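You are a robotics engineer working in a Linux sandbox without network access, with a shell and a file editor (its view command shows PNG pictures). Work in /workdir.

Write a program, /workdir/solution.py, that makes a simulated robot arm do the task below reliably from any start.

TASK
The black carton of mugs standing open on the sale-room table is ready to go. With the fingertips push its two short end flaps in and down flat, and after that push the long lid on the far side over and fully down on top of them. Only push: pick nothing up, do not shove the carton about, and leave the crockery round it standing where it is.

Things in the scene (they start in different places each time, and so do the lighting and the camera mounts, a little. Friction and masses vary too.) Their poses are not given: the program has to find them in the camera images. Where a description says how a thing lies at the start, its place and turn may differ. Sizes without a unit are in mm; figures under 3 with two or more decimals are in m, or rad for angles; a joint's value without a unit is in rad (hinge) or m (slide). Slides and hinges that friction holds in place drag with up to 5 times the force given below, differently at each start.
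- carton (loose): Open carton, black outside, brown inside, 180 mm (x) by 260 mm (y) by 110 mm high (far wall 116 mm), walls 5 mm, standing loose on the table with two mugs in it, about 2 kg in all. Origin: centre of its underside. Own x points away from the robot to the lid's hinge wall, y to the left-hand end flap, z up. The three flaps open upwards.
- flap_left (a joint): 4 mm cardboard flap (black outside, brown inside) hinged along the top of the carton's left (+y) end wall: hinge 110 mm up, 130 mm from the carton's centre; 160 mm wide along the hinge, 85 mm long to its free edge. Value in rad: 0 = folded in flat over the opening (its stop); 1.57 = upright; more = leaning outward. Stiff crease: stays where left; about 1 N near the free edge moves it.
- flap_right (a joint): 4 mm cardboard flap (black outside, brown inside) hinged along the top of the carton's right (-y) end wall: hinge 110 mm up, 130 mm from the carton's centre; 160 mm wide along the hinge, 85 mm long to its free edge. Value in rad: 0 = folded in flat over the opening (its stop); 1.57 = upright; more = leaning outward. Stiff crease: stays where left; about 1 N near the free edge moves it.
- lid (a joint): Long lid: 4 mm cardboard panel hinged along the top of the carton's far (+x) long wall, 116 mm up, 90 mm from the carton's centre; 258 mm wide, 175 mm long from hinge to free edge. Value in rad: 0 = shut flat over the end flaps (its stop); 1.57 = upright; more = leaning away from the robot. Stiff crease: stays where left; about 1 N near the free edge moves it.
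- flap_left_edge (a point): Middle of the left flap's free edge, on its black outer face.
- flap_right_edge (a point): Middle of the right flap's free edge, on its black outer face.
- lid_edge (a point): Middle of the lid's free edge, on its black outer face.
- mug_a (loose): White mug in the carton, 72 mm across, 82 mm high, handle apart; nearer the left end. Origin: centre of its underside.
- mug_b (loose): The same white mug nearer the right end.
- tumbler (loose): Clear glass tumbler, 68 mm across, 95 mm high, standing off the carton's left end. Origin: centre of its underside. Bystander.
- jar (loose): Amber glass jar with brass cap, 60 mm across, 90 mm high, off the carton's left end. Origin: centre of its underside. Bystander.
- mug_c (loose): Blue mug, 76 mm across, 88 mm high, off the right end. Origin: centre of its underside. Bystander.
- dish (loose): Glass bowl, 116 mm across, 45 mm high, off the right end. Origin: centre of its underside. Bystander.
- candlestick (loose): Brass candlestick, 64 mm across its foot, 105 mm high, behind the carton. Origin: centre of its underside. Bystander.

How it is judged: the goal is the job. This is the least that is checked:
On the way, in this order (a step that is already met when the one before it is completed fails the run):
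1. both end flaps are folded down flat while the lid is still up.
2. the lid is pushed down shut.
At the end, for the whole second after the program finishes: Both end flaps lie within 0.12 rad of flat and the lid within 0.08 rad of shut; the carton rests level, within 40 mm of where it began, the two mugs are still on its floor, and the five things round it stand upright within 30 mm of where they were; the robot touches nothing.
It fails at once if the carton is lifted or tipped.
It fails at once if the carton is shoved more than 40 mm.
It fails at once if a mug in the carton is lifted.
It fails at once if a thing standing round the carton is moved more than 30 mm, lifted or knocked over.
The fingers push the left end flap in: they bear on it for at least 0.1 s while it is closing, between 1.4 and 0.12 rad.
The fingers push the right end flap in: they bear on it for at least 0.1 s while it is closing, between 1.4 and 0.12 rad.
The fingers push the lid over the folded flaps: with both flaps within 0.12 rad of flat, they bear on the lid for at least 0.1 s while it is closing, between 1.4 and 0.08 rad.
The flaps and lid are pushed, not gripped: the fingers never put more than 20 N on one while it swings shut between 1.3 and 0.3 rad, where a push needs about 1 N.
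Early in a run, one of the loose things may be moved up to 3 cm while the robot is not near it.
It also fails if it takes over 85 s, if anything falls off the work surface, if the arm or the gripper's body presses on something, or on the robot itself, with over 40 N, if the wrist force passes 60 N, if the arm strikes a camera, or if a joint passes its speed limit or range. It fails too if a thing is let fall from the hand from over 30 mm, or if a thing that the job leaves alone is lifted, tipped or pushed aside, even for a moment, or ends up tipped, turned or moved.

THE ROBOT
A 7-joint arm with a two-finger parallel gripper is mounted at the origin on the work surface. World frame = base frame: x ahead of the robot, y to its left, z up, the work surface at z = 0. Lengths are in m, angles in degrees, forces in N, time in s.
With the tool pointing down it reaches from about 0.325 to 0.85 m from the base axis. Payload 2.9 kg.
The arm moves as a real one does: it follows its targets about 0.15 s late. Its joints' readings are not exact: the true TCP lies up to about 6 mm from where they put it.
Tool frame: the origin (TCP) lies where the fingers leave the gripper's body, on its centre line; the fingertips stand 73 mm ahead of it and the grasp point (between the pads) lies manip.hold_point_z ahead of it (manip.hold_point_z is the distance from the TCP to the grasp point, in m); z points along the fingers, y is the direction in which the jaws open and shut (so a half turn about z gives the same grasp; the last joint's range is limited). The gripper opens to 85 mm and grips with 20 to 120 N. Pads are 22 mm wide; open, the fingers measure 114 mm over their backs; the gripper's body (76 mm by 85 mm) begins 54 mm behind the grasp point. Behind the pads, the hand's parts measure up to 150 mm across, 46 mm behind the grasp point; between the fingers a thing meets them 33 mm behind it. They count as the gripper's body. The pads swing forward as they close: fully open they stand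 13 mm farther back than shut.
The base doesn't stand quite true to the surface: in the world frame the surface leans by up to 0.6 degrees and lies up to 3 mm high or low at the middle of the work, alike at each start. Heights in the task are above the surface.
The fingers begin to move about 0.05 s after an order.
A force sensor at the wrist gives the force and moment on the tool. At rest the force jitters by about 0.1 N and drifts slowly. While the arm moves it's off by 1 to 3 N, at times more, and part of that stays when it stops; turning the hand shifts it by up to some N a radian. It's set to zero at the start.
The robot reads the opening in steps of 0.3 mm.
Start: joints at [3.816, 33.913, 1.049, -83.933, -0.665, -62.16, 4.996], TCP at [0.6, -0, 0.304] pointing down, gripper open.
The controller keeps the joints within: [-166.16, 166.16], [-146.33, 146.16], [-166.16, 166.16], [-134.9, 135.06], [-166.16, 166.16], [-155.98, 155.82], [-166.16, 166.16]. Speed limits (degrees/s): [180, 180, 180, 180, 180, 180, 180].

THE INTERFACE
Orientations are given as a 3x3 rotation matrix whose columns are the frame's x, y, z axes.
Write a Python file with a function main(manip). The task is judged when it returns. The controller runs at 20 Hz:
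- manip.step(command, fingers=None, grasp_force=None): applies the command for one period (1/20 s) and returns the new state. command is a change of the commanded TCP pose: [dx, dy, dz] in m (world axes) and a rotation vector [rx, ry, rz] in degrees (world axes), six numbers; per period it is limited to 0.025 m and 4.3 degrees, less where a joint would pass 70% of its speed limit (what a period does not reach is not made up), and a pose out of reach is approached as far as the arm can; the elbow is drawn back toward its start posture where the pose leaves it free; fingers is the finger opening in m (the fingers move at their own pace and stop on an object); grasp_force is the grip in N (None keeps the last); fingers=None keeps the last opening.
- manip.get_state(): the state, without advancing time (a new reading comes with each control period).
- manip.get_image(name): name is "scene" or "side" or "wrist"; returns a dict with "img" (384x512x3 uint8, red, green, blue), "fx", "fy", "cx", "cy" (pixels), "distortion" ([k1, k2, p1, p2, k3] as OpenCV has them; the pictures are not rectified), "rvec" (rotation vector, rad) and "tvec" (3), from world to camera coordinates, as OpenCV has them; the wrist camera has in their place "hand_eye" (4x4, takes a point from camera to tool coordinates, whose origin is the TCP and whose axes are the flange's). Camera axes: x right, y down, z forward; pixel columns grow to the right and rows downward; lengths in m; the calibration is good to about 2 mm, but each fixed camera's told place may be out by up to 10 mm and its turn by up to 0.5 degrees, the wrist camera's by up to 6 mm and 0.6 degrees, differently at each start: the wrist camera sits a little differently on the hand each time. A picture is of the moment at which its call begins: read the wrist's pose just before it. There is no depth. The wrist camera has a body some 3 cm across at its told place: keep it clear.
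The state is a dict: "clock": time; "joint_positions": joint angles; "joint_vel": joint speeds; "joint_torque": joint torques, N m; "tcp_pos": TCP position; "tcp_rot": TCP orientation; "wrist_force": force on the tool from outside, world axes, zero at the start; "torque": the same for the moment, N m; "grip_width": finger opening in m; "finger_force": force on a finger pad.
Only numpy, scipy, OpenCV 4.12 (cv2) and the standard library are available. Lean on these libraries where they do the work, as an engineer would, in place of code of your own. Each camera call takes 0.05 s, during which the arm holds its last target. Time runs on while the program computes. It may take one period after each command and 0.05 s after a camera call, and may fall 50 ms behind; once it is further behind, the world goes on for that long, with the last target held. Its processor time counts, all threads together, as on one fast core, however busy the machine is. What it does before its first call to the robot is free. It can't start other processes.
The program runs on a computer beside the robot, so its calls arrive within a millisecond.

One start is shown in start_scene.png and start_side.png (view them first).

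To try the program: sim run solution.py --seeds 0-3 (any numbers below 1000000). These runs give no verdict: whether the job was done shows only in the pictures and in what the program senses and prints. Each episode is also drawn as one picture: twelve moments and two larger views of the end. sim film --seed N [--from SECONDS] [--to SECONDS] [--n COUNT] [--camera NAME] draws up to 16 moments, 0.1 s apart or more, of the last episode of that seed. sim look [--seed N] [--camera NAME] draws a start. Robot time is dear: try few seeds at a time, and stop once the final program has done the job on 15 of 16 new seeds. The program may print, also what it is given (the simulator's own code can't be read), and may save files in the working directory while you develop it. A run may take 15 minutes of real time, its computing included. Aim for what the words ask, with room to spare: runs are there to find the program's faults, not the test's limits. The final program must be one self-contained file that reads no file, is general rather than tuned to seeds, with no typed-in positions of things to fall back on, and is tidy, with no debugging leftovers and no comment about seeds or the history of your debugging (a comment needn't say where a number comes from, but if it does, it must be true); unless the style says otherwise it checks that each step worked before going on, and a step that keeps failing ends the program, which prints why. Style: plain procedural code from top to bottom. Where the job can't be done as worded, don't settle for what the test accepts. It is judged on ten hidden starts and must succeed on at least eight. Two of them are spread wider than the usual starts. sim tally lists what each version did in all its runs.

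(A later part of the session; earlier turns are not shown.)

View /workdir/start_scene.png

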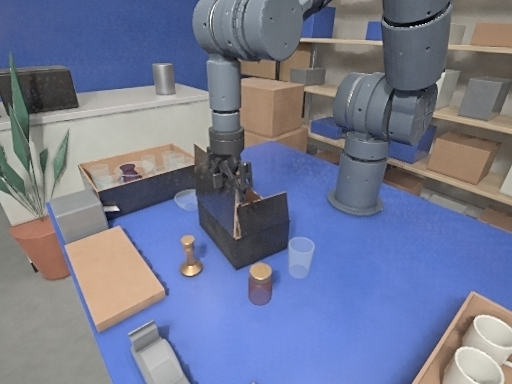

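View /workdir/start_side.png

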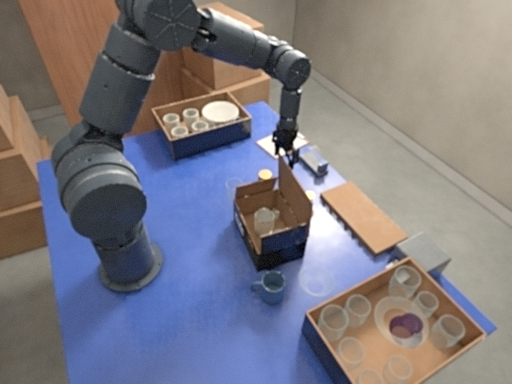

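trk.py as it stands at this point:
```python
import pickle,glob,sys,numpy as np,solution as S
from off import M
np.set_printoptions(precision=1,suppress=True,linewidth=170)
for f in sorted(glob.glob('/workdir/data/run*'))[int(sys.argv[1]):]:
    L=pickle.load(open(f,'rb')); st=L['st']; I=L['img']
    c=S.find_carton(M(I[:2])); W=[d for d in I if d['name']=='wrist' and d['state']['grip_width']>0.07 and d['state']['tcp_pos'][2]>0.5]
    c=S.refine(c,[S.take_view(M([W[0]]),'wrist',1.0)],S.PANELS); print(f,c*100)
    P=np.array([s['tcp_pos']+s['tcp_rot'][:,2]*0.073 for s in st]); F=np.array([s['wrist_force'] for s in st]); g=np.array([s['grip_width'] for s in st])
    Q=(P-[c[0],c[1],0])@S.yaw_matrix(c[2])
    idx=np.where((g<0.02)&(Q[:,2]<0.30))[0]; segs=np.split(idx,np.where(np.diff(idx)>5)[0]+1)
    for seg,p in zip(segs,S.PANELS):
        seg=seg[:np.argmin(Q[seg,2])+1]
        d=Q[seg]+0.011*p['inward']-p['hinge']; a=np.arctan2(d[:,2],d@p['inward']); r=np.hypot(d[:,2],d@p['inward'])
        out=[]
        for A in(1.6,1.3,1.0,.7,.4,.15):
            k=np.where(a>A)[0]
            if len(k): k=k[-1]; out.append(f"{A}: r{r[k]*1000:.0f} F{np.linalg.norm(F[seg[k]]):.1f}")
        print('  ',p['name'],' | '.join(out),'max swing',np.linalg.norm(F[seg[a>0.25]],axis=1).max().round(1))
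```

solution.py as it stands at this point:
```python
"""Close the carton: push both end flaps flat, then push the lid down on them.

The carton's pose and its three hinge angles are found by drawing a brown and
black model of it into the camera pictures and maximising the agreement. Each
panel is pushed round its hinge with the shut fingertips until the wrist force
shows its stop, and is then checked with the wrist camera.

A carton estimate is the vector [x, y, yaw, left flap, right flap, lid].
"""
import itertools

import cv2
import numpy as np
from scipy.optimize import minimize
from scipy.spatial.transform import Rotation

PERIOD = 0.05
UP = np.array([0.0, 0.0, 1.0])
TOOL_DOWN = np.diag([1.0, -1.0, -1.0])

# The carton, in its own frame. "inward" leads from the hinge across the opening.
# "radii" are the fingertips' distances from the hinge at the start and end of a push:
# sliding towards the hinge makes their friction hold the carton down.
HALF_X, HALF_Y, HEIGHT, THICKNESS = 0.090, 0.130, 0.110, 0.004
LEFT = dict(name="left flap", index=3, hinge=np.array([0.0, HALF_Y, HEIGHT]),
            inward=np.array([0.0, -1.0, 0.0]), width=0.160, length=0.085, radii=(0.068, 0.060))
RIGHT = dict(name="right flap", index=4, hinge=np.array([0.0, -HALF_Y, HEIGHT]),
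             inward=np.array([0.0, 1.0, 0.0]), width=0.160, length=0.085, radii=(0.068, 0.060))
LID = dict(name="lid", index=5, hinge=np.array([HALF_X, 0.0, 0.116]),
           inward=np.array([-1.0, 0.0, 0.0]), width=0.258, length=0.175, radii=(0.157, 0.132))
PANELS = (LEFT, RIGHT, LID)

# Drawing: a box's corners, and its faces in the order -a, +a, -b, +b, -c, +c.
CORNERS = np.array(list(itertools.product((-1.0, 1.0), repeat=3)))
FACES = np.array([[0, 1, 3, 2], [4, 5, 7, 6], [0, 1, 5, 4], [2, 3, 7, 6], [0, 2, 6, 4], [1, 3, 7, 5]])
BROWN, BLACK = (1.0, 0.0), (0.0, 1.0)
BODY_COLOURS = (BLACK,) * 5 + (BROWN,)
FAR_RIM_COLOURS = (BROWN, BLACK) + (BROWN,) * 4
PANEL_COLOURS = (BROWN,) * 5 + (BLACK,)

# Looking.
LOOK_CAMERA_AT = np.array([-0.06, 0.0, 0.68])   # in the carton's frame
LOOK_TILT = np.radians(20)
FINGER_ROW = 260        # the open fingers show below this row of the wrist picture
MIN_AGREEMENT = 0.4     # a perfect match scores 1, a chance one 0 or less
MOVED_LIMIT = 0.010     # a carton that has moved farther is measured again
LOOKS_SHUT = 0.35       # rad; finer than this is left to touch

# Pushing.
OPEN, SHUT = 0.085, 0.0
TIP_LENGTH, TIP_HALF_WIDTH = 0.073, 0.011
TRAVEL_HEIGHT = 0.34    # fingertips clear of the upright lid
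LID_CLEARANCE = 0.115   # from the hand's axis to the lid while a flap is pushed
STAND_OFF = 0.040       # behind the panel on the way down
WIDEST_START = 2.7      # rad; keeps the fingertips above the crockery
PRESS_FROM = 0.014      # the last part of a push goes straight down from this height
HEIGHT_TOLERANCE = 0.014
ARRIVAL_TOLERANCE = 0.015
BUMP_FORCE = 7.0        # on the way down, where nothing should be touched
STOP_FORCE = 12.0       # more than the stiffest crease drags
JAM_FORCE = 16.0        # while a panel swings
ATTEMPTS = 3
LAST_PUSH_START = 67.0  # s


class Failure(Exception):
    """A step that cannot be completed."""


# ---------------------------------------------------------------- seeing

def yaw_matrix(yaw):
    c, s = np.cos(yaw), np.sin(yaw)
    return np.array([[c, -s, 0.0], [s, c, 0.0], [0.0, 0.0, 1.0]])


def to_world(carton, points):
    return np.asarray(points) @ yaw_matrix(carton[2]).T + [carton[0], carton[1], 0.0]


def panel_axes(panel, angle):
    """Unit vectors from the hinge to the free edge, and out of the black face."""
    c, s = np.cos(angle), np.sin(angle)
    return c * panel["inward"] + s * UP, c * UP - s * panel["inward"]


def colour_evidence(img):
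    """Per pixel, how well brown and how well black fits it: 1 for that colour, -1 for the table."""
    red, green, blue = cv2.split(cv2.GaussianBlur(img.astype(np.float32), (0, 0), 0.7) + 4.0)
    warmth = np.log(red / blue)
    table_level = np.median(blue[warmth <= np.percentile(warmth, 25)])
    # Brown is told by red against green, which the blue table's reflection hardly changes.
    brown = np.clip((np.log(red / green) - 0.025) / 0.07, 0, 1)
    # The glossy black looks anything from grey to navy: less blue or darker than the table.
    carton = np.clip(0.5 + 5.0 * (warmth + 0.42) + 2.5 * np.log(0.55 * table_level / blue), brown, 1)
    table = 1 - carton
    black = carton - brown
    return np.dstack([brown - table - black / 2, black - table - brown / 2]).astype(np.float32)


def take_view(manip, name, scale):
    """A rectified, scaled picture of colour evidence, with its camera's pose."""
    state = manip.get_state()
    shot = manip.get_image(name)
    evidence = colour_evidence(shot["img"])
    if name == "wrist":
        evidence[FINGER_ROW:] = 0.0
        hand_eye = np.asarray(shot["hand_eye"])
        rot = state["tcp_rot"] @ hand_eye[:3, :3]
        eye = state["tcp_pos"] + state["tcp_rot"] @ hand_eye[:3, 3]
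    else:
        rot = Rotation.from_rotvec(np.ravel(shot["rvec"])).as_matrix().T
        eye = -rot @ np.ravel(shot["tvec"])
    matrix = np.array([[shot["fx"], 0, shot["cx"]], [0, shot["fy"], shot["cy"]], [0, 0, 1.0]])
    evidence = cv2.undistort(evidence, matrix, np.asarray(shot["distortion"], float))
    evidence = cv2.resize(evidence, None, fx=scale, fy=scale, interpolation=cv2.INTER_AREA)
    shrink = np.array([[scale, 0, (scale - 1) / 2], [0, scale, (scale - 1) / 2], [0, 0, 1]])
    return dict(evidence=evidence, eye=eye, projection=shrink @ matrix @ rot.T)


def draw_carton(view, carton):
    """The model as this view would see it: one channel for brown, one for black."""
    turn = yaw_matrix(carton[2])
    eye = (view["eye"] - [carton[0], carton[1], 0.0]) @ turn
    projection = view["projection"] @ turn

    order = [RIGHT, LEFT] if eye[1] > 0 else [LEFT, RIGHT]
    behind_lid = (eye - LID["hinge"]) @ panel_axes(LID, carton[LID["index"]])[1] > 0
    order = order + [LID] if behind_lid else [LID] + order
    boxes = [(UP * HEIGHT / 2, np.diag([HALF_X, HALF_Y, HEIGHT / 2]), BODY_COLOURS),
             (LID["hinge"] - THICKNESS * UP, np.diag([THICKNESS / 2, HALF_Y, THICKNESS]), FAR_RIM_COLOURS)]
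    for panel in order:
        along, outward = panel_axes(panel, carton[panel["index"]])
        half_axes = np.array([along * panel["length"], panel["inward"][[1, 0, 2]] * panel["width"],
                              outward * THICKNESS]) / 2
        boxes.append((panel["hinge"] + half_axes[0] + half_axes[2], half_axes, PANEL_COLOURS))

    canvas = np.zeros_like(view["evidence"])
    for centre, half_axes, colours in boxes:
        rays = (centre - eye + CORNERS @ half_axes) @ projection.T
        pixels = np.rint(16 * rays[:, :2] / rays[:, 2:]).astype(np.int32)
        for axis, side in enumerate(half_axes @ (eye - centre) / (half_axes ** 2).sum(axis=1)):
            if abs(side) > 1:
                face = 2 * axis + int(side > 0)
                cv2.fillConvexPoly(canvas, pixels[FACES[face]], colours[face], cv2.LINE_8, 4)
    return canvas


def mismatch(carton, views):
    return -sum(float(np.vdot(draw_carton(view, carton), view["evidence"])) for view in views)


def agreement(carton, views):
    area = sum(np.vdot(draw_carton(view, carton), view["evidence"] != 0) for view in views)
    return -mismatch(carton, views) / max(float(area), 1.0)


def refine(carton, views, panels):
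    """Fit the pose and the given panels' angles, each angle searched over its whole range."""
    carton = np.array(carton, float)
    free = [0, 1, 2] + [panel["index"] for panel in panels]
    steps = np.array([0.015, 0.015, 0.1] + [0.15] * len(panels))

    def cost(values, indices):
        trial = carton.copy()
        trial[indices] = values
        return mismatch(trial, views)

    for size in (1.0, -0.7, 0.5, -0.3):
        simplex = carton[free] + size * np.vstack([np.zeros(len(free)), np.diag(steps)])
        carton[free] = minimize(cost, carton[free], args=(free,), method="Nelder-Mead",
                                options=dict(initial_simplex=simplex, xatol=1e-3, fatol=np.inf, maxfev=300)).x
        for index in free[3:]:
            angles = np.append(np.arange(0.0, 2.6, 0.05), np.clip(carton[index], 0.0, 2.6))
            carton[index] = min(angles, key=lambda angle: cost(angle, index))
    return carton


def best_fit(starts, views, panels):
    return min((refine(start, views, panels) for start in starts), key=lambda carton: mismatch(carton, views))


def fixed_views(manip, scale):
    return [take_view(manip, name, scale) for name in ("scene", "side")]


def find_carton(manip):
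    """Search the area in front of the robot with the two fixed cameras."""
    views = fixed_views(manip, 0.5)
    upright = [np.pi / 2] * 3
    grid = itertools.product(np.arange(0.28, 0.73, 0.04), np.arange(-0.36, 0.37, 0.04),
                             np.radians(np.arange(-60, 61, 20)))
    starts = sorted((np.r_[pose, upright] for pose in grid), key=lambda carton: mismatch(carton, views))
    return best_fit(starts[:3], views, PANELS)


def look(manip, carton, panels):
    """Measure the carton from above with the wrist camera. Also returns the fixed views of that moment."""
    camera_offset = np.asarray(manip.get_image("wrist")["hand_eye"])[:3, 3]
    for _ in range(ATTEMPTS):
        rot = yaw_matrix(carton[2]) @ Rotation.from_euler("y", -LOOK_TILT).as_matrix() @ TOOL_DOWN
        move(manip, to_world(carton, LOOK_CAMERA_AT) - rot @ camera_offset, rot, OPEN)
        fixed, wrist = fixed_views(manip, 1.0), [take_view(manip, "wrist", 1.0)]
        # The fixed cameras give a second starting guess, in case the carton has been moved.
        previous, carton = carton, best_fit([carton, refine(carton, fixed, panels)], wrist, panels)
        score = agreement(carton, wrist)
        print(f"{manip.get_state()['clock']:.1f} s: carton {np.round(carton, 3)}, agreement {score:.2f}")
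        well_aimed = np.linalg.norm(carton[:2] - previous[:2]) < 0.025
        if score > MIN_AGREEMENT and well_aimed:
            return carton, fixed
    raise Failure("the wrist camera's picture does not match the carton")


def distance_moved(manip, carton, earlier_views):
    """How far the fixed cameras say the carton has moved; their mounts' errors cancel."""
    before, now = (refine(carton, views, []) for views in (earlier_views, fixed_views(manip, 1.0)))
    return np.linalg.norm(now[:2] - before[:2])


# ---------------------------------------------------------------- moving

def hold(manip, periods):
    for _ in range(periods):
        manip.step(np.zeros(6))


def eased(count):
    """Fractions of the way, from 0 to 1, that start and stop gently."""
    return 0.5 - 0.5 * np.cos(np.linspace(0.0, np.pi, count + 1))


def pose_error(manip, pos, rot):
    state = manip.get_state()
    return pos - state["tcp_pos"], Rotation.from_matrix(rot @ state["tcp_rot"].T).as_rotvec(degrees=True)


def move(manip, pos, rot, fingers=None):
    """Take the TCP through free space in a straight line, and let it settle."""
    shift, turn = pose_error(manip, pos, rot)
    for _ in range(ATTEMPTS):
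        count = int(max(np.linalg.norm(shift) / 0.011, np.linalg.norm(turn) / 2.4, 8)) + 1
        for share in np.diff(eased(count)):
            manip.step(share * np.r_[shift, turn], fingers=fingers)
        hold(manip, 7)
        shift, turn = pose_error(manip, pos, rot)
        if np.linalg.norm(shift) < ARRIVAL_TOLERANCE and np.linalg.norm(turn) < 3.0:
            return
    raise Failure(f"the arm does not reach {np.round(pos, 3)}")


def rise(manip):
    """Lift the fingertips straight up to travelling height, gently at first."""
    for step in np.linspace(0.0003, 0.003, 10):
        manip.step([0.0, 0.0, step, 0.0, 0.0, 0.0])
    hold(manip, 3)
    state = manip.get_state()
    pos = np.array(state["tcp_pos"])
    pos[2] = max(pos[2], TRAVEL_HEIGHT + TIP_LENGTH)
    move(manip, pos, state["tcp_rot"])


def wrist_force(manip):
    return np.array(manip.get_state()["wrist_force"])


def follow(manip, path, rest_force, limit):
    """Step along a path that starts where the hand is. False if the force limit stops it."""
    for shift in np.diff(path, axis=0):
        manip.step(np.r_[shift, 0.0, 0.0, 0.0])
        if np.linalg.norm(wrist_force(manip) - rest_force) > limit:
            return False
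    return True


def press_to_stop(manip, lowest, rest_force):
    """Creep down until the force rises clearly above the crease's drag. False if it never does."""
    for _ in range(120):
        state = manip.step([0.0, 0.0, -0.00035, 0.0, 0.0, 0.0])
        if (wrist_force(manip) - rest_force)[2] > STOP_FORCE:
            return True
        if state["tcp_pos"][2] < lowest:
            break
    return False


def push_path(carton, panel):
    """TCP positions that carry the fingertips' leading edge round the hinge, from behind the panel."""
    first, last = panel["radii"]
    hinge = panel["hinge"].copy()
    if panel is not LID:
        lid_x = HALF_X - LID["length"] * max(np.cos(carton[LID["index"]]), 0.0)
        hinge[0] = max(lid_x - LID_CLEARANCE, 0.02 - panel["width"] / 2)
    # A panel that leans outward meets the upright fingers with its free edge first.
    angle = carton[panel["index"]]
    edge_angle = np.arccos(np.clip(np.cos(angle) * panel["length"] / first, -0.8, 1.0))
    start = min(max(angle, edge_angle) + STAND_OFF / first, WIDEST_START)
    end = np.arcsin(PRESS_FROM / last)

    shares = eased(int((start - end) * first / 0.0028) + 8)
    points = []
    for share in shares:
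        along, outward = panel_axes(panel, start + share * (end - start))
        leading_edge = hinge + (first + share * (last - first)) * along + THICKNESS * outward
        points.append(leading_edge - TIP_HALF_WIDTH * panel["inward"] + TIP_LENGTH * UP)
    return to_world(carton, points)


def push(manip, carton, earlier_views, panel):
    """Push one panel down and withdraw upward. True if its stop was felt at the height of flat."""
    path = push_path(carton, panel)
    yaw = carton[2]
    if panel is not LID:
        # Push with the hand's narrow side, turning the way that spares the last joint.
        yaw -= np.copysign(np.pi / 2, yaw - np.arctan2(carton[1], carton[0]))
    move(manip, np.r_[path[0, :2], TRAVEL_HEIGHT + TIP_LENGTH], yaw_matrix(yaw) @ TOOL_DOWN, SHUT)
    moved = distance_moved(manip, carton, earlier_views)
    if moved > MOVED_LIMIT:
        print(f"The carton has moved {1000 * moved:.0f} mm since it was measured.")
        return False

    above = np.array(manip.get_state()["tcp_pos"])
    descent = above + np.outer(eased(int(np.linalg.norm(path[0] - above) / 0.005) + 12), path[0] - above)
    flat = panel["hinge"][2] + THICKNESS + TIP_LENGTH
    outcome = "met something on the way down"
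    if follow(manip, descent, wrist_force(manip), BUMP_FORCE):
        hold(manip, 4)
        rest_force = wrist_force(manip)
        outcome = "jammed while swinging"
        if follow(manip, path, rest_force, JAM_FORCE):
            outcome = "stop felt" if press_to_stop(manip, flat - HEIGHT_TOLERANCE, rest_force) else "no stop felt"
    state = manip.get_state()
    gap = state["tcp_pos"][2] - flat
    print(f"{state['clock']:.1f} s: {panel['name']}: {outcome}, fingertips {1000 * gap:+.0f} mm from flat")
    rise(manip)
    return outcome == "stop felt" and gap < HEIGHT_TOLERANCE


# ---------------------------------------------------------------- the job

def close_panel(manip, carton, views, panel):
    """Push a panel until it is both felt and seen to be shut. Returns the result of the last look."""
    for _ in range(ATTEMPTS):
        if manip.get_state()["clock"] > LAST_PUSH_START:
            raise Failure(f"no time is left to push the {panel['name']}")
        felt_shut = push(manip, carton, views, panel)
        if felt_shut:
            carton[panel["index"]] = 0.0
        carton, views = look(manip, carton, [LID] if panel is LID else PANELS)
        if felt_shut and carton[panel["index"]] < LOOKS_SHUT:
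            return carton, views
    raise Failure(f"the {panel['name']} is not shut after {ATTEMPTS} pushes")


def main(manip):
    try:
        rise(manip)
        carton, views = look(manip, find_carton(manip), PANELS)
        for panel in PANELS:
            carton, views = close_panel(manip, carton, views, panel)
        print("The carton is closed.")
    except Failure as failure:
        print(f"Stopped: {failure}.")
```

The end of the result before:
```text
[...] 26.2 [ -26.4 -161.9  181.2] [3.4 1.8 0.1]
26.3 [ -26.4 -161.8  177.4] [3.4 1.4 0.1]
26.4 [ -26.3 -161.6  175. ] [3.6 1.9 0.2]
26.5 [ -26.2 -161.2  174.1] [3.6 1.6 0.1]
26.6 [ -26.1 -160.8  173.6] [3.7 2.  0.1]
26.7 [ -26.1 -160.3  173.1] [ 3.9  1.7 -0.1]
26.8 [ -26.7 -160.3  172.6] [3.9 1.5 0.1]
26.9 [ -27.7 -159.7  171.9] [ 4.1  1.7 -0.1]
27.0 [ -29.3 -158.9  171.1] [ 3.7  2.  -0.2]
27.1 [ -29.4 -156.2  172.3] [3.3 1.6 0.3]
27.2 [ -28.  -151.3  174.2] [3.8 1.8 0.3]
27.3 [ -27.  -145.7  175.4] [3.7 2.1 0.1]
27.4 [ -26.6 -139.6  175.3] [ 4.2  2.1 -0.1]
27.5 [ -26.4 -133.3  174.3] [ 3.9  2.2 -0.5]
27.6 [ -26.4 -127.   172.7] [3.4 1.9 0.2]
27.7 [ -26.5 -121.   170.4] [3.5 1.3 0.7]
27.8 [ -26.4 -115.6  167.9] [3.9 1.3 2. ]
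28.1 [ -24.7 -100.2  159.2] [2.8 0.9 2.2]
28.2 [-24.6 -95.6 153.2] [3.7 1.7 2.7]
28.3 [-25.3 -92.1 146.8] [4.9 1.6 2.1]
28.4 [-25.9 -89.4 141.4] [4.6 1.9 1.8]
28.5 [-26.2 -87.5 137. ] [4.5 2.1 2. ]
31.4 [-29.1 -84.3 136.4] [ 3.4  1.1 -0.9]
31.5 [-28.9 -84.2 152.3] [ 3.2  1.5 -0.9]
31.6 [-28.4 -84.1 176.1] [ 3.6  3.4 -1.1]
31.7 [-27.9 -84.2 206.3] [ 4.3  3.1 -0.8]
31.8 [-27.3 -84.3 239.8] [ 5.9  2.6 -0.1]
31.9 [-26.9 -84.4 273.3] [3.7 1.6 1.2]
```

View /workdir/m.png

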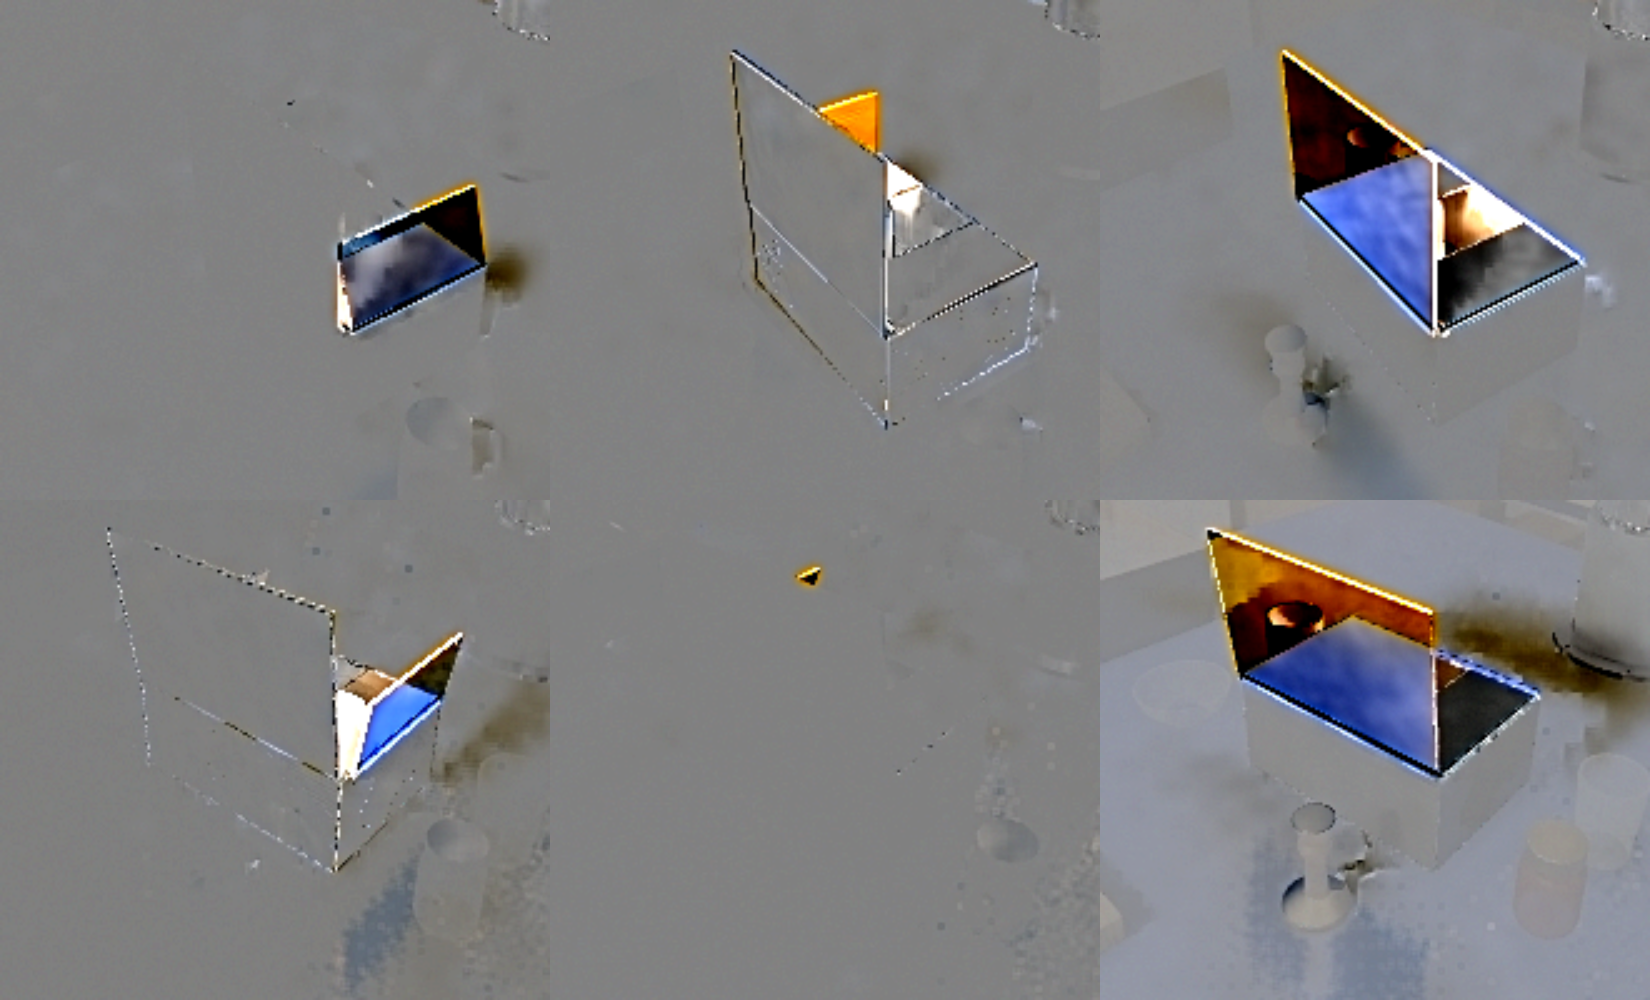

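```bash
cd /workdir; python3 - <<'E'
s=open('solution.py').read()
def rep(a,b,n=1):
    global s
    assert s.count(a)==n,a
    s=s.replace(a,b)
rep("PERIOD = 0.05\n","")
rep('''# "radii" are the fingertips' distances from the hinge at the start and end of a push:
# sliding towards the hinge makes their friction hold the carton down.
''','''# "radii" are the fingertips' distances from the hinge at each of the SPIRAL_ANGLES:
# sliding towards the hinge as they push makes their friction hold the carton down.
SPIRAL_ANGLES = (0.0, 0.9, 1.75)
''')
rep("radii=(0.068, 0.060)","radii=(0.056, 0.059, 0.073)",2)
rep("radii=(0.157, 0.132)","radii=(0.130, 0.142, 0.157)")
rep('''first, last = panel["radii"]''','''inner, _, outer = panel["radii"]''')
rep('panel["length"] / first,','panel["length"] / outer,')
rep("STAND_OFF / first","STAND_OFF / outer")
rep("PRESS_FROM / last","PRESS_FROM / inner")
rep('''    shares = eased(int((start - end) * first / 0.0028) + 8)
    points = []
    for share in shares:
        along, outward = panel_axes(panel, start + share * (end - start))
        leading_edge = hinge + (first + share * (last - first)) * along + THICKNESS * outward
''','''    points = []
    for swing in start + (end - start) * eased(int((start - end) * outer / 0.0028) + 8):
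        along, outward = panel_axes(panel, swing)
        leading_edge = hinge + np.interp(swing, SPIRAL_ANGLES, panel["radii"]) * along + THICKNESS * outward
''')
a=s.index('def push(manip'); b=s.index('    above = np.array(')
s=s[:a]+'''def hover(manip, carton, panel, path):
    """Bring the shut fingers, pointing down, over the start of a push."""
    yaw = carton[2]
    if panel is not LID:
        # Push with the hand's narrow side, turning the way that spares the last joint.
        yaw -= np.copysign(np.pi / 2, yaw - np.arctan2(carton[1], carton[0]))
    move(manip, np.r_[path[0, :2], TRAVEL_HEIGHT + TIP_LENGTH], yaw_matrix(yaw) @ TOOL_DOWN, SHUT)


def push(manip, panel, path):
    """Go down, push the panel along the path and withdraw. True if its stop was felt at the height of flat."""
'''+s[b:]
rep('''    for _ in range(ATTEMPTS):
        if manip.get_state()["clock"]''','''    for attempt in range(ATTEMPTS):
        if manip.get_state()["clock"]''')
rep('''        felt_shut = push(manip, carton, views, panel)
''','''        path = push_path(carton, panel)
        hover(manip, carton, panel, path)
        # The hovering arm can disturb the fixed views, so they may hold up a panel only once.
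        if attempt == 0 and distance_moved(manip, carton, views) > MOVED_LIMIT:
            print("The carton seems to have moved; measuring it again.")
            felt_shut = False
        else:
            felt_shut = push(manip, panel, path)
''')
rep("after {ATTEMPTS} pushes","after {ATTEMPTS} attempts")
open('solution.py','w').write(s)
E
cat solution.py tail.txt > dev.py; sim run dev.py --seeds 201,214,211 | grep -v drawn; sim tally | tail -2;  python3 - <<'E'
import pickle,glob,numpy as np,sys
sys.path.insert(0,'/workdir'); import solution as S
np.set_printoptions(precision=1,suppress=True,linewidth=200)
for f in sorted(glob.glob('/workdir/data/run*'))[-3:]:
    st=pickle.load(open(f,'rb'))['st']
    z=np.array([s['tcp_pos'][2]-.073 for s in st]);g=np.array([s['grip_width'] for s in st]);F=np.array([s['wrist_force'] for s in st])
    idx=np.where((g<.02)&(z<.32))[0]
    for seg in np.split(idx,np.where(np.diff(idx)>5)[0]+1):
        seg=seg[:np.argmin(z[seg])]; seg=seg[z[seg]>.135]; D=F[seg]-np.median(F[seg[:12]],0); h=np.hypot(D[:,0],D[:,1]); k=np.where(h>2)[0][:12]
        print('horiz',h[k],'\n   up',D[k,2])
    print()
E
```

```text
seed 201: ran (52.58 s, 5.63 s of it while the program computed)
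  peaks (forces smoothed over 0.04 s; joint_speed as a share of its limit): {'wrist_N': 22.04, 'joint_speed': 0.67}
  printed:
    6.2 s: carton [ 0.473  0.034 -0.185  1.334  1.517  1.571], agreement 0.85
    15.6 s: left flap: stop felt, fingertips +2 mm from flat
    21.1 s: carton [ 0.473  0.036 -0.182  0.164  1.538  1.573], agreement 0.88
    31.1 s: right flap: stop felt, fingertips +3 mm from flat
    36.6 s: carton [ 0.472  0.035 -0.184  0.186  0.109  1.576], agreement 0.90
    47.3 s: lid: stop felt, fingertips +2 mm from flat
    51.2 s: carton [ 0.474  0.035 -0.189  0.186  0.109  0.   ], agreement 0.93
    The carton is closed.
seed 214: ran (52.5 s, 5.6 s of it while the program computed)
  peaks (forces smoothed over 0.04 s; joint_speed as a share of its limit): {'wrist_N': 22.85, 'joint_speed': 0.52}
  printed:
    6.2 s: carton [ 0.461 -0.03   0.108  1.675  1.264  1.699], agreement 0.79
    16.1 s: left flap: stop felt, fingertips +2 mm from flat
    21.7 s: carton [ 0.461 -0.034  0.124  0.     1.213  1.699], agreement 0.78
    30.5 s: right flap: stop felt, fingertips +3 mm from flat
    36.1 s: carton [ 0.46  -0.036  0.121  0.05   0.03   1.71 ], agreement 0.87
    47.2 s: lid: stop felt, fingertips +3 mm from flat
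    51.1 s: carton [ 0.462 -0.035  0.117  0.05   0.03   0.   ], agreement 0.93
    The carton is closed.
seed 211: ran (53.92 s, 5.37 s of it while the program computed)
  peaks (forces smoothed over 0.04 s; joint_speed as a share of its limit): {'wrist_N': 20.94, 'joint_speed': 0.58}
  printed:
    5.8 s: carton [0.535 0.097 0.068 1.834 1.887 1.687], agreement 0.84
    15.9 s: left flap: stop felt, fingertips +2 mm from flat
    21.5 s: carton [0.533 0.098 0.064 0.    1.887 1.693], agreement 0.84
    32.1 s: right flap: stop felt, fingertips +3 mm from flat
    37.6 s: carton [0.534 0.099 0.063 0.048 0.006 1.69 ], agreement 0.86
    48.7 s: lid: stop felt, fingertips +3 mm from flat
    52.5 s: carton [0.535 0.098 0.062 0.048 0.006 0.   ], agreement 0.94
    The carton is closed.
3 run
version 10, dev.py: 3 runs, on seeds 201,211,214; peak wrist force 23 N, highest fall 0 mm, largest shift of a thing to be left alone 0 mm
The program as it stands hasn't run.
horiz [3.4 4.4 4.1 4.1 4.  4.4 4.4 3.4 2.8 2.6 2.3 2.4] 
   up [1.3 2.5 2.6 1.7 2.1 1.6 2.3 2.8 3.7 4.2 3.6 5.1]
horiz [] 
   up []
horiz [] 
   up []

horiz [2.7 2.5 2.5 2.2 2.4 2.7 3.2 2.2 2.2 2.2 2.1 2.4] 
   up [4.2 5.2 4.9 5.  4.5 3.7 4.7 5.9 5.7 5.8 5.3 4.5]
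horiz [4.4 5.  4.  3.3 3.5 3.1 2.7 2.3 2.2 3.1 2.8 2.9] 
   up [3.1 3.9 4.9 5.  4.5 4.9 6.  6.  6.2 7.1 6.8 6.5]
horiz [] 
   up []

horiz [3.  3.7 4.3 4.1 4.  4.3 2.8 3.7 2.7 3.4 4.5 3.8] 
   up [-1.2 -0.   2.7  2.5  2.   2.7  4.1  4.1  4.3  4.6  3.9  4.2]
horiz [2.5 2.  2.2 2.5 3.1 3.6 4.3 3.7 3.7 3.8 4.2 3.1] 
   up [-2.2 -2.3 -2.3 -2.2 -2.4 -1.7  0.3  3.3  3.1  2.7  2.5  4.9]
horiz [2.6 2.6 3.1 3.  2.9 3.1 2.2 2.5 3.1 3.  3.5 2.7] 
   up [-0.2  1.   2.6  2.2  2.6  2.7  2.1  2.7  2.3  3.5  3.3  3.8]
```

```bash
cd /workdir; sim run solution.py --seeds 300-307 > r1.txt; grep -v drawn r1.txt | grep -v printed: | cut -c1-130; sim tally | tail -1
```

```text
seed 300: ran (52.98 s, 5.67 s of it while the program computed)
  peaks (forces smoothed over 0.04 s; joint_speed as a share of its limit): {'wrist_N': 23.41, 'joint_speed': 0.65}
    5.9 s: carton [ 0.473 -0.076 -0.745  1.824  1.277  1.709], agreement 0.82
    16.1 s: left flap: stop felt, fingertips +3 mm from flat
    21.8 s: carton [ 0.472 -0.076 -0.744  0.     1.266  1.714], agreement 0.82
    31.1 s: right flap: stop felt, fingertips +3 mm from flat
    36.6 s: carton [ 0.472 -0.078 -0.743  0.     0.05   1.709], agreement 0.90
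    47.8 s: lid: stop felt, fingertips +3 mm from flat
    51.7 s: carton [ 0.472 -0.08  -0.744  0.     0.05   0.   ], agreement 0.95
    The carton is closed.
seed 301: ran (52.55 s, 5.85 s of it while the program computed)
  peaks (forces smoothed over 0.04 s; joint_speed as a share of its limit): {'wrist_N': 20.57, 'joint_speed': 0.5}
    6.0 s: carton [0.522 0.058 0.265 1.625 1.65  1.627], agreement 0.83
    15.8 s: left flap: stop felt, fingertips +2 mm from flat
    21.5 s: carton [0.523 0.058 0.268 0.12  1.638 1.623], agreement 0.85
    31.0 s: right flap: stop felt, fingertips +3 mm from flat
    36.6 s: carton [0.522 0.06  0.262 0.022 0.    1.622], agreement 0.84
    47.4 s: lid: stop felt, fingertips +3 mm from flat
    51.2 s: carton [0.522 0.059 0.26  0.022 0.    0.   ], agreement 0.92
    The carton is closed.
seed 302: ran (54.06 s, 5.61 s of it while the program computed)
  peaks (forces smoothed over 0.04 s; joint_speed as a share of its limit): {'wrist_N': 24.88, 'joint_speed': 0.67}
    6.2 s: carton [ 0.448 -0.045 -0.122  1.809  1.675  1.635], agreement 0.83
    16.4 s: left flap: stop felt, fingertips +2 mm from flat
    22.0 s: carton [ 0.447 -0.047 -0.116  0.     1.652  1.639], agreement 0.86
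    32.3 s: right flap: stop felt, fingertips +3 mm from flat
    37.8 s: carton [ 0.448 -0.047 -0.116  0.     0.     1.637], agreement 0.86
    48.9 s: lid: stop felt, fingertips +2 mm from flat
    52.8 s: carton [ 0.449 -0.047 -0.12   0.     0.     0.   ], agreement 0.94
    The carton is closed.
seed 303: ran (51.96 s, 5.61 s of it while the program computed)
  peaks (forces smoothed over 0.04 s; joint_speed as a share of its limit): {'wrist_N': 35.58, 'joint_speed': 0.53}
    6.1 s: carton [ 0.485 -0.018  0.209  1.318  1.386  1.547], agreement 0.82
    15.5 s: left flap: stop felt, fingertips +2 mm from flat
    21.1 s: carton [ 0.484 -0.015  0.209  0.063  1.424  1.549], agreement 0.82
    30.8 s: right flap: stop felt, fingertips +3 mm from flat
    36.2 s: carton [ 0.483 -0.015  0.208  0.     0.021  1.552], agreement 0.86
    46.8 s: lid: stop felt, fingertips +3 mm from flat
    50.7 s: carton [ 0.485 -0.015  0.204  0.     0.021  0.   ], agreement 0.96
    The carton is closed.
seed 304: ran (53.06 s, 6.96 s of it while the program computed)
  peaks (forces smoothed over 0.04 s; joint_speed as a share of its limit): {'wrist_N': 19.29, 'joint_speed': 0.55}
    5.9 s: carton [ 0.572  0.068 -0.086  1.477  1.384  1.412], agreement 0.78
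    8.0 s: carton [ 0.571  0.062 -0.086  1.545  1.314  1.41 ], agreement 0.78
    17.6 s: left flap: stop felt, fingertips +2 mm from flat
    23.2 s: carton [ 0.571  0.058 -0.079  0.015  1.266  1.41 ], agreement 0.75
    32.2 s: right flap: stop felt, fingertips +3 mm from flat
    37.8 s: carton [ 0.57   0.055 -0.084  0.     0.166  1.416], agreement 0.84
    47.9 s: lid: stop felt, fingertips +3 mm from flat
    51.8 s: carton [ 0.571  0.054 -0.087  0.     0.166  0.   ], agreement 0.93
    The carton is closed.
seed 305: ran (51.11 s, 6.01 s of it while the program computed)
  peaks (forces smoothed over 0.04 s; joint_speed as a share of its limit): {'wrist_N': 21.55, 'joint_speed': 0.56}
    6.1 s: carton [0.555 0.117 0.024 1.307 1.304 1.429], agreement 0.74
    15.3 s: left flap: stop felt, fingertips +2 mm from flat
    20.9 s: carton [0.554 0.117 0.033 0.    1.292 1.43 ], agreement 0.75
    30.1 s: right flap: stop felt, fingertips +3 mm from flat
    35.8 s: carton [0.554 0.114 0.029 0.009 0.    1.435], agreement 0.77
    45.9 s: lid: stop felt, fingertips +3 mm from flat
    49.8 s: carton [0.556 0.112 0.035 0.009 0.    0.   ], agreement 0.91
    The carton is closed.
seed 306: ran (51.34 s, 5.54 s of it while the program computed)
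  peaks (forces smoothed over 0.04 s; joint_speed as a share of its limit): {'wrist_N': 22.37, 'joint_speed': 0.49}
    5.8 s: carton [ 0.511 -0.054 -0.022  1.839  1.34   1.364], agreement 0.76
    16.1 s: left flap: stop felt, fingertips +2 mm from flat
    21.7 s: carton [ 0.51  -0.055 -0.024  0.     1.324  1.378], agreement 0.78
    30.8 s: right flap: stop felt, fingertips +3 mm from flat
    36.4 s: carton [ 0.509 -0.055 -0.027  0.003  0.     1.379], agreement 0.81
    46.2 s: lid: stop felt, fingertips +3 mm from flat
    50.0 s: carton [ 0.511 -0.056 -0.028  0.003  0.     0.   ], agreement 0.92
    The carton is closed.
seed 307: ran (54.07 s, 5.87 s of it while the program computed)
  peaks (forces smoothed over 0.04 s; joint_speed as a share of its limit): {'wrist_N': 22.21, 'joint_speed': 0.54}
    6.2 s: carton [0.465 0.034 0.393 1.26  1.851 1.731], agreement 0.82
    15.6 s: left flap: stop felt, fingertips +1 mm from flat
    21.2 s: carton [0.464 0.036 0.386 0.044 1.874 1.729], agreement 0.86
    32.0 s: right flap: stop felt, fingertips +3 mm from flat
    37.6 s: carton [0.464 0.036 0.39  0.002 0.055 1.726], agreement 0.88
    48.9 s: lid: stop felt, fingertips +2 mm from flat
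    52.8 s: carton [0.466 0.037 0.385 0.002 0.055 0.   ], agreement 0.94
    The carton is closed.
8 run
version 11, solution.py as it stands: 8 runs, on seeds 300-307; peak wrist force 36 N, highest fall 0 mm, largest shift of a thing to be left alone 0 mm
```

```bash
cd /workdir; sim run dev.py --seeds 303 | head -2; python3 - <<'E'
import pickle,glob,numpy as np
np.set_printoptions(precision=1,suppress=True,linewidth=200)
st=pickle.load(open(sorted(glob.glob('/workdir/data/run*'))[-1],'rb'))['st']
F=np.array([np.linalg.norm(s['wrist_force']) for s in st]); k=np.convolve(F>12,np.ones(7),'same')>0
for s,a in zip(st,k):
    if a: print(round(s['clock'],2),(s['tcp_pos']-[0,0,.073])*1000,s['wrist_force'])
E
```

```text
seed 303: ran (51.88 s, 5.58 s of it while the program computed)
  peaks (forces smoothed over 0.04 s; joint_speed as a share of its limit): {'wrist_N': 32.83, 'joint_speed': 0.53}
15.37 [438.9  60.9 116.8] [-2.6 -4.   4. ]
15.42 [438.9  60.9 116.4] [-2.6 -4.   4.2]
15.47 [439.   60.9 116.2] [-3.3 -3.7  8.5]
15.52 [439.   60.9 116.1] [-3.8 -3.2 12. ]
15.57 [439.   60.8 115.9] [-4.6 -2.7 16.4]
15.62 [439.   60.8 115.8] [-5.6 -2.4 19.9]
15.67 [439.   60.8 115.7] [-6.  -2.  22.8]
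15.72 [439.   60.8 115.7] [-5.8 -2.  23.1]
15.77 [439.   60.8 115.7] [-5.4 -1.8 21.2]
15.82 [439.   60.8 115.7] [-5.1 -1.5 20.3]
15.87 [438.9  60.8 115.7] [-4.7 -1.3 18.3]
15.92 [438.9  60.8 115.8] [-4.2 -0.7 16.8]
15.97 [438.9  60.9 115.8] [-3.8 -0.4 14.9]
16.02 [438.8  60.9 115.9] [-1.8 -0.1 11.5]
16.07 [437.6  60.9 116.5] [-2.4 -0.1  0.5]
16.12 [434.4  60.4 117.4] [-5.3 -0.8 -1.7]
30.38 [ 472.2 -103.7  119.9] [-6.   1.3  5.3]
30.43 [ 472.2 -103.6  119. ] [-5.6  1.   5.1]
30.48 [ 472.2 -103.5  117.8] [-5.1  1.1  5.2]
30.53 [ 472.3 -103.6  117.1] [-6.5  6.1 21.6]
30.58 [ 472.3 -103.7  116.9] [-6.7  7.4 27.4]
30.63 [ 472.3 -103.7  116.7] [-7.2  8.7 33.4]
30.68 [ 472.3 -103.7  116.8] [-6.9  8.5 30.3]
30.73 [ 472.3 -103.7  116.8] [-7.1  8.5 31.8]
30.78 [ 472.3 -103.7  116.8] [-7.   8.6 31.1]
30.83 [ 472.3 -103.7  116.8] [-7.   8.5 31.5]
30.88 [ 472.3 -103.7  116.8] [-7.   8.7 31.3]
30.93 [ 472.3 -103.7  116.8] [-7.   8.5 31.4]
30.98 [ 472.3 -103.7  116.8] [-6.4  7.7 27.7]
31.03 [ 472.1 -103.7  117.3] [-0.4  2.6  7.6]
31.08 [ 470.  -103.7  118. ] [-3.9 -0.9 -0.3]
31.13 [ 468.6 -103.5  119.7] [-4.1 -1.3  0.2]
46.45 [453.9 -21.8 123.3] [-0.8 -0.   2.8]
46.5 [453.9 -21.8 123. ] [-0.8 -0.   2.9]
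46.55 [454.  -21.8 122.8] [-1.9  0.6  8.9]
46.6 [454.  -21.8 122.7] [-2.5  1.  12.6]
46.65 [454.  -21.9 122.6] [-3.5  1.9 17.4]
46.7 [454.  -21.9 122.5] [-4.   2.2 19.8]
46.75 [454.  -21.9 122.5] [-3.7  2.4 20.2]
46.8 [454.  -21.9 122.5] [-3.4  2.3 18.6]
46.85 [454.  -21.9 122.5] [-2.9  2.5 17.9]
46.9 [453.9 -21.8 122.6] [-2.6  2.6 16.2]
46.95 [453.9 -21.8 122.6] [-2.   2.8 14.8]
47.0 [453.9 -21.8 122.6] [-1.5  3.1 13.2]
47.05 [453.9 -21.8 122.7] [ 0.3  2.9 10. ]
47.1 [452.9 -21.7 123.2] [0.6 0.8 0.4]
47.15 [450.2 -21.8 124.2] [-1.   0.6 -0.7]
```

```bash
cd /workdir; sim run solution.py --seeds 308-315 > r2.txt; grep -v drawn r2.txt | grep -v printed: | cut -c1-130; sim tally | tail -3; python3 - <<'E'
import cv2,glob,numpy as np,re
fs=re.findall(r'picture: (\S+)',open('r1.txt').read()+open('r2.txt').read()); T=[]
for f in fs:
    im=cv2.imread(f); z=lambda a:cv2.resize(a,(220,176),interpolation=cv2.INTER_CUBIC)
    a=z(im[75:215,60:235]); b=z(im[525:665,960:1135]); c=z(im[675+130:675+370,600+170:600+470])
    cv2.putText(a,f[-7:-4],(4,20),0,.7,(0,255,255),2); T.append(np.hstack([a,b,c]))
T+= [T[0]*0]*2
cv2.imwrite('m.png',np.vstack([np.hstack(T[3*i:3*i+3]) for i in range(6)]))
E
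```

View /workdir/m.png

```text
seed 308: ran (52.88 s, 5.78 s of it while the program computed)
  peaks (forces smoothed over 0.04 s; joint_speed as a share of its limit): {'wrist_N': 23.21, 'joint_speed': 0.55}
    6.3 s: carton [ 0.483 -0.082  0.133  1.9    1.635  1.52 ], agreement 0.87
    16.6 s: left flap: stop felt, fingertips +2 mm from flat
    22.1 s: carton [ 0.483 -0.08   0.125  0.043  1.662  1.515], agreement 0.85
    31.7 s: right flap: stop felt, fingertips +3 mm from flat
    37.3 s: carton [ 0.483 -0.081  0.13   0.044  0.226  1.518], agreement 0.87
    47.7 s: lid: stop felt, fingertips +3 mm from flat
    51.6 s: carton [ 0.485 -0.081  0.127  0.044  0.226  0.   ], agreement 0.96
    The carton is closed.
seed 309: ran (51.78 s, 5.78 s of it while the program computed)
  peaks (forces smoothed over 0.04 s; joint_speed as a share of its limit): {'wrist_N': 23.34, 'joint_speed': 0.5}
    6.2 s: carton [ 0.467 -0.017  0.094  1.341  1.338  1.638], agreement 0.83
    15.6 s: left flap: stop felt, fingertips +2 mm from flat
    21.1 s: carton [ 0.466 -0.017  0.1    0.     1.338  1.635], agreement 0.82
    30.2 s: right flap: stop felt, fingertips +3 mm from flat
    35.8 s: carton [ 0.464 -0.018  0.097  0.072  0.18   1.657], agreement 0.85
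    46.6 s: lid: stop felt, fingertips +2 mm from flat
    50.5 s: carton [ 0.464 -0.017  0.092  0.072  0.18   0.   ], agreement 0.93
    The carton is closed.
seed 310: ran (54.28 s, 6.78 s of it while the program computed)
  peaks (forces smoothed over 0.04 s; joint_speed as a share of its limit): {'wrist_N': 22.8, 'joint_speed': 0.53}
    6.3 s: carton [0.453 0.166 0.589 1.513 1.501 1.484], agreement 0.79
    8.3 s: carton [0.453 0.166 0.59  1.504 1.508 1.482], agreement 0.78
    18.1 s: left flap: stop felt, fingertips +1 mm from flat
    23.6 s: carton [0.453 0.165 0.593 0.015 1.487 1.486], agreement 0.79
    33.2 s: right flap: stop felt, fingertips +2 mm from flat
    38.7 s: carton [0.452 0.165 0.592 0.031 0.021 1.492], agreement 0.82
    49.1 s: lid: stop felt, fingertips +2 mm from flat
    53.0 s: carton [0.452 0.165 0.589 0.031 0.021 0.   ], agreement 0.94
    The carton is closed.
seed 311: ran (53.13 s, 5.88 s of it while the program computed)
  peaks (forces smoothed over 0.04 s; joint_speed as a share of its limit): {'wrist_N': 18.7, 'joint_speed': 0.54}
    6.0 s: carton [0.577 0.107 0.073 1.387 1.732 1.725], agreement 0.84
    15.5 s: left flap: stop felt, fingertips +3 mm from flat
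    21.2 s: carton [0.575 0.107 0.079 0.072 1.724 1.735], agreement 0.86
    31.1 s: right flap: stop felt, fingertips +3 mm from flat
    36.6 s: carton [0.576 0.108 0.084 0.002 0.031 1.729], agreement 0.89
    47.9 s: lid: stop felt, fingertips +3 mm from flat
    51.8 s: carton [0.579 0.108 0.079 0.002 0.031 0.   ], agreement 0.93
    The carton is closed.
seed 312: ran (52.83 s, 5.78 s of it while the program computed)
  peaks (forces smoothed over 0.04 s; joint_speed as a share of its limit): {'wrist_N': 24.36, 'joint_speed': 0.65}
    6.2 s: carton [ 0.481 -0.098 -0.579  1.646  1.198  1.721], agreement 0.82
    16.1 s: left flap: stop felt, fingertips +3 mm from flat
    21.6 s: carton [ 0.48  -0.098 -0.578  0.     1.19   1.72 ], agreement 0.81
    30.9 s: right flap: stop felt, fingertips +3 mm from flat
    36.5 s: carton [ 0.479 -0.099 -0.574  0.022  0.189  1.719], agreement 0.89
    47.6 s: lid: stop felt, fingertips +3 mm from flat
    51.5 s: carton [ 0.481 -0.101 -0.569  0.022  0.189  0.024], agreement 0.94
    The carton is closed.
seed 313: ran (52.67 s, 5.77 s of it while the program computed)
  peaks (forces smoothed over 0.04 s; joint_speed as a share of its limit): {'wrist_N': 22.79, 'joint_speed': 0.53}
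    6.3 s: carton [ 0.498 -0.03   0.15   1.517  1.567  1.446], agreement 0.79
    15.9 s: left flap: stop felt, fingertips +2 mm from flat
    21.5 s: carton [ 0.497 -0.03   0.154  0.048  1.57   1.451], agreement 0.79
    31.9 s: right flap: stop felt, fingertips +3 mm from flat
    37.4 s: carton [ 0.496 -0.031  0.155  0.05   0.016  1.457], agreement 0.86
    47.5 s: lid: stop felt, fingertips +3 mm from flat
    51.4 s: carton [ 0.499 -0.031  0.152  0.05   0.016  0.012], agreement 0.97
    The carton is closed.
seed 314: ran (50.64 s, 5.64 s of it while the program computed)
  peaks (forces smoothed over 0.04 s; joint_speed as a share of its limit): {'wrist_N': 20.92, 'joint_speed': 0.53}
    5.9 s: carton [0.568 0.1   0.099 1.196 1.284 1.41 ], agreement 0.68
    15.0 s: left flap: stop felt, fingertips +2 mm from flat
    20.6 s: carton [0.568 0.102 0.103 0.    1.305 1.409], agreement 0.76
    29.8 s: right flap: stop felt, fingertips +3 mm from flat
    35.3 s: carton [0.567 0.1   0.101 0.024 0.018 1.417], agreement 0.84
    45.5 s: lid: stop felt, fingertips +3 mm from flat
    49.3 s: carton [0.569 0.1   0.097 0.024 0.018 0.04 ], agreement 0.96
    The carton is closed.
seed 315: ran (53.33 s, 5.58 s of it while the program computed)
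  peaks (forces smoothed over 0.04 s; joint_speed as a share of its limit): {'wrist_N': 20.36, 'joint_speed': 0.49}
    5.9 s: carton [0.538 0.01  0.164 1.638 1.82  1.752], agreement 0.87
    15.9 s: left flap: stop felt, fingertips +3 mm from flat
    21.4 s: carton [0.539 0.01  0.165 0.197 1.81  1.749], agreement 0.88
    31.2 s: right flap: stop felt, fingertips +4 mm from flat
    36.7 s: carton [0.538 0.01  0.168 0.057 0.022 1.76 ], agreement 0.89
    48.2 s: lid: stop felt, fingertips +3 mm from flat
    52.0 s: carton [0.541 0.012 0.164 0.057 0.022 0.   ], agreement 0.93
    The carton is closed.
8 run
version 9, dev.py: 1 runs, on seeds 214; peak wrist force 23 N, highest fall 0 mm, largest shift of a thing to be left alone 1 mm
version 10, dev.py: 4 runs, on seeds 201,211,214,303; peak wrist force 33 N, highest fall 0 mm, largest shift of a thing to be left alone 0 mm
version 11, solution.py as it stands: 16 runs, on seeds 300-315; peak wrist force 36 N, highest fall 0 mm, largest shift of a thing to be left alone 0 mm
```

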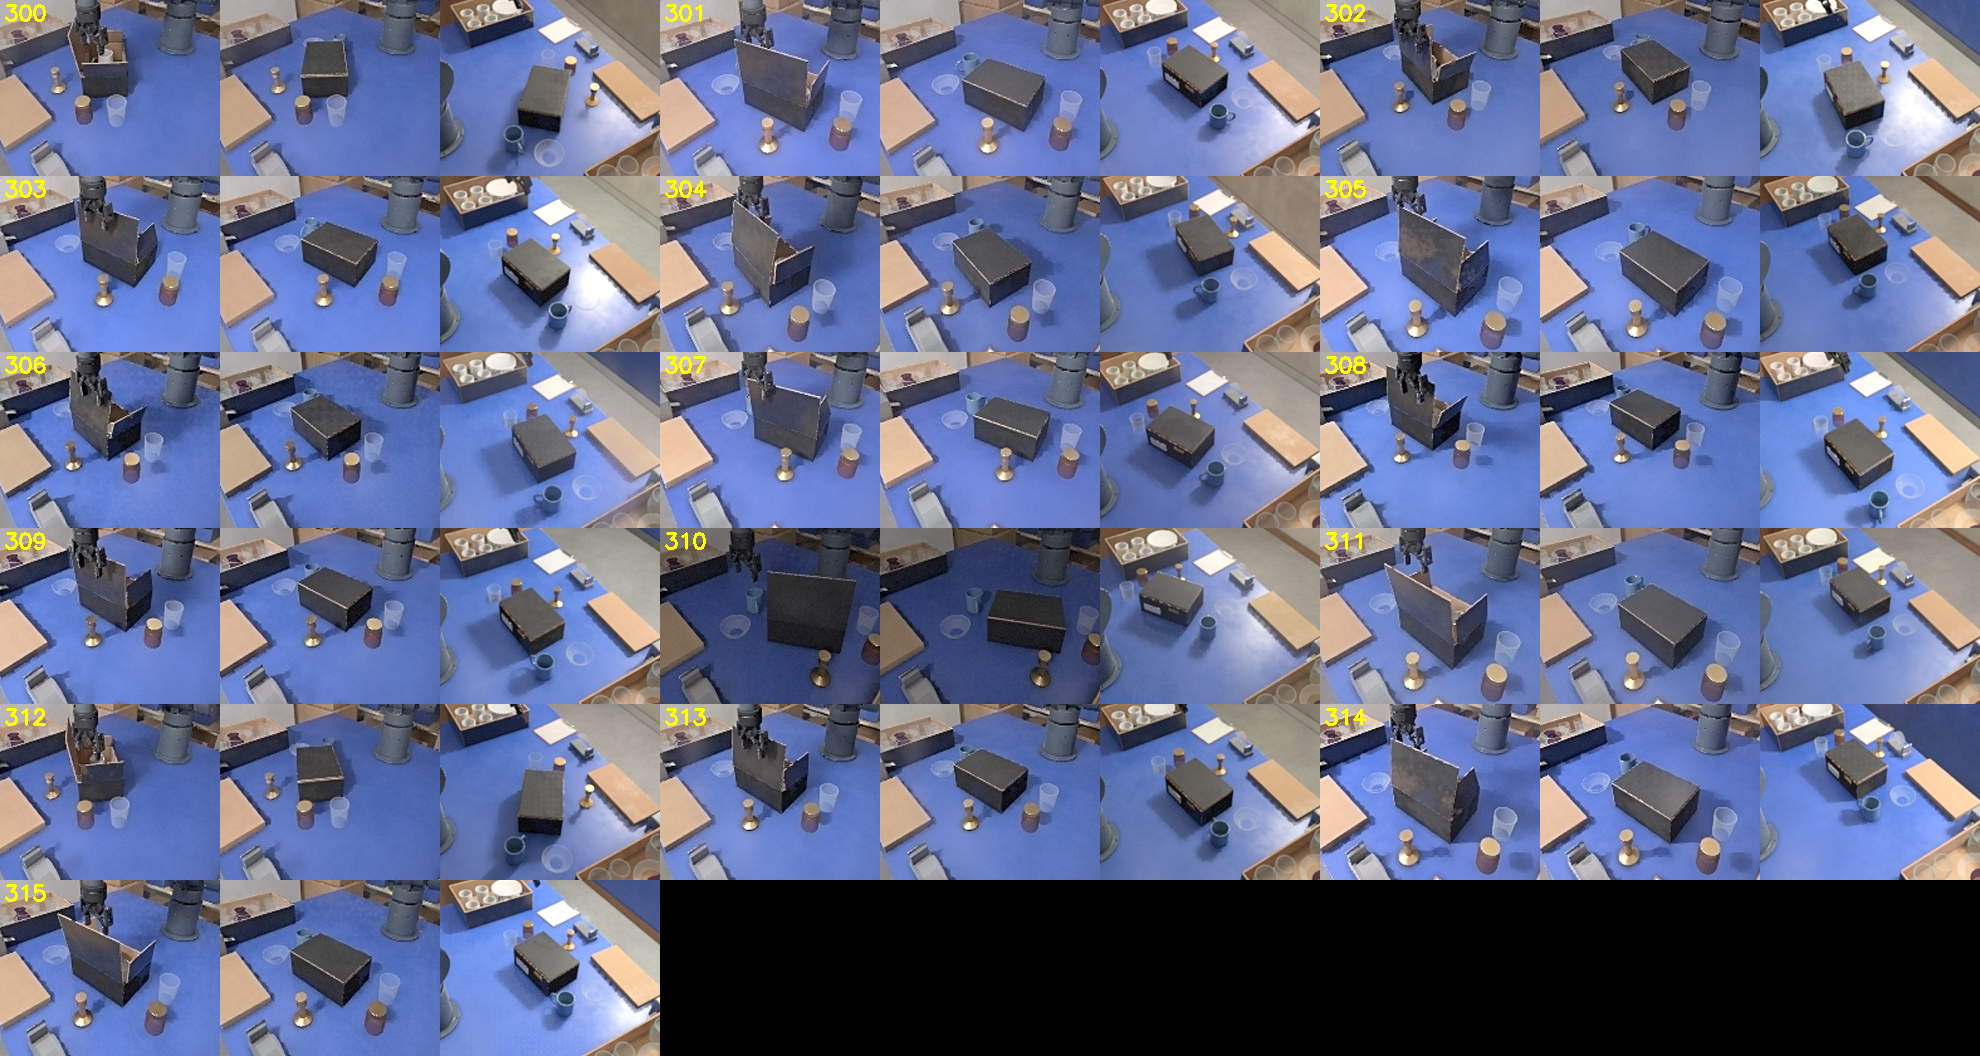

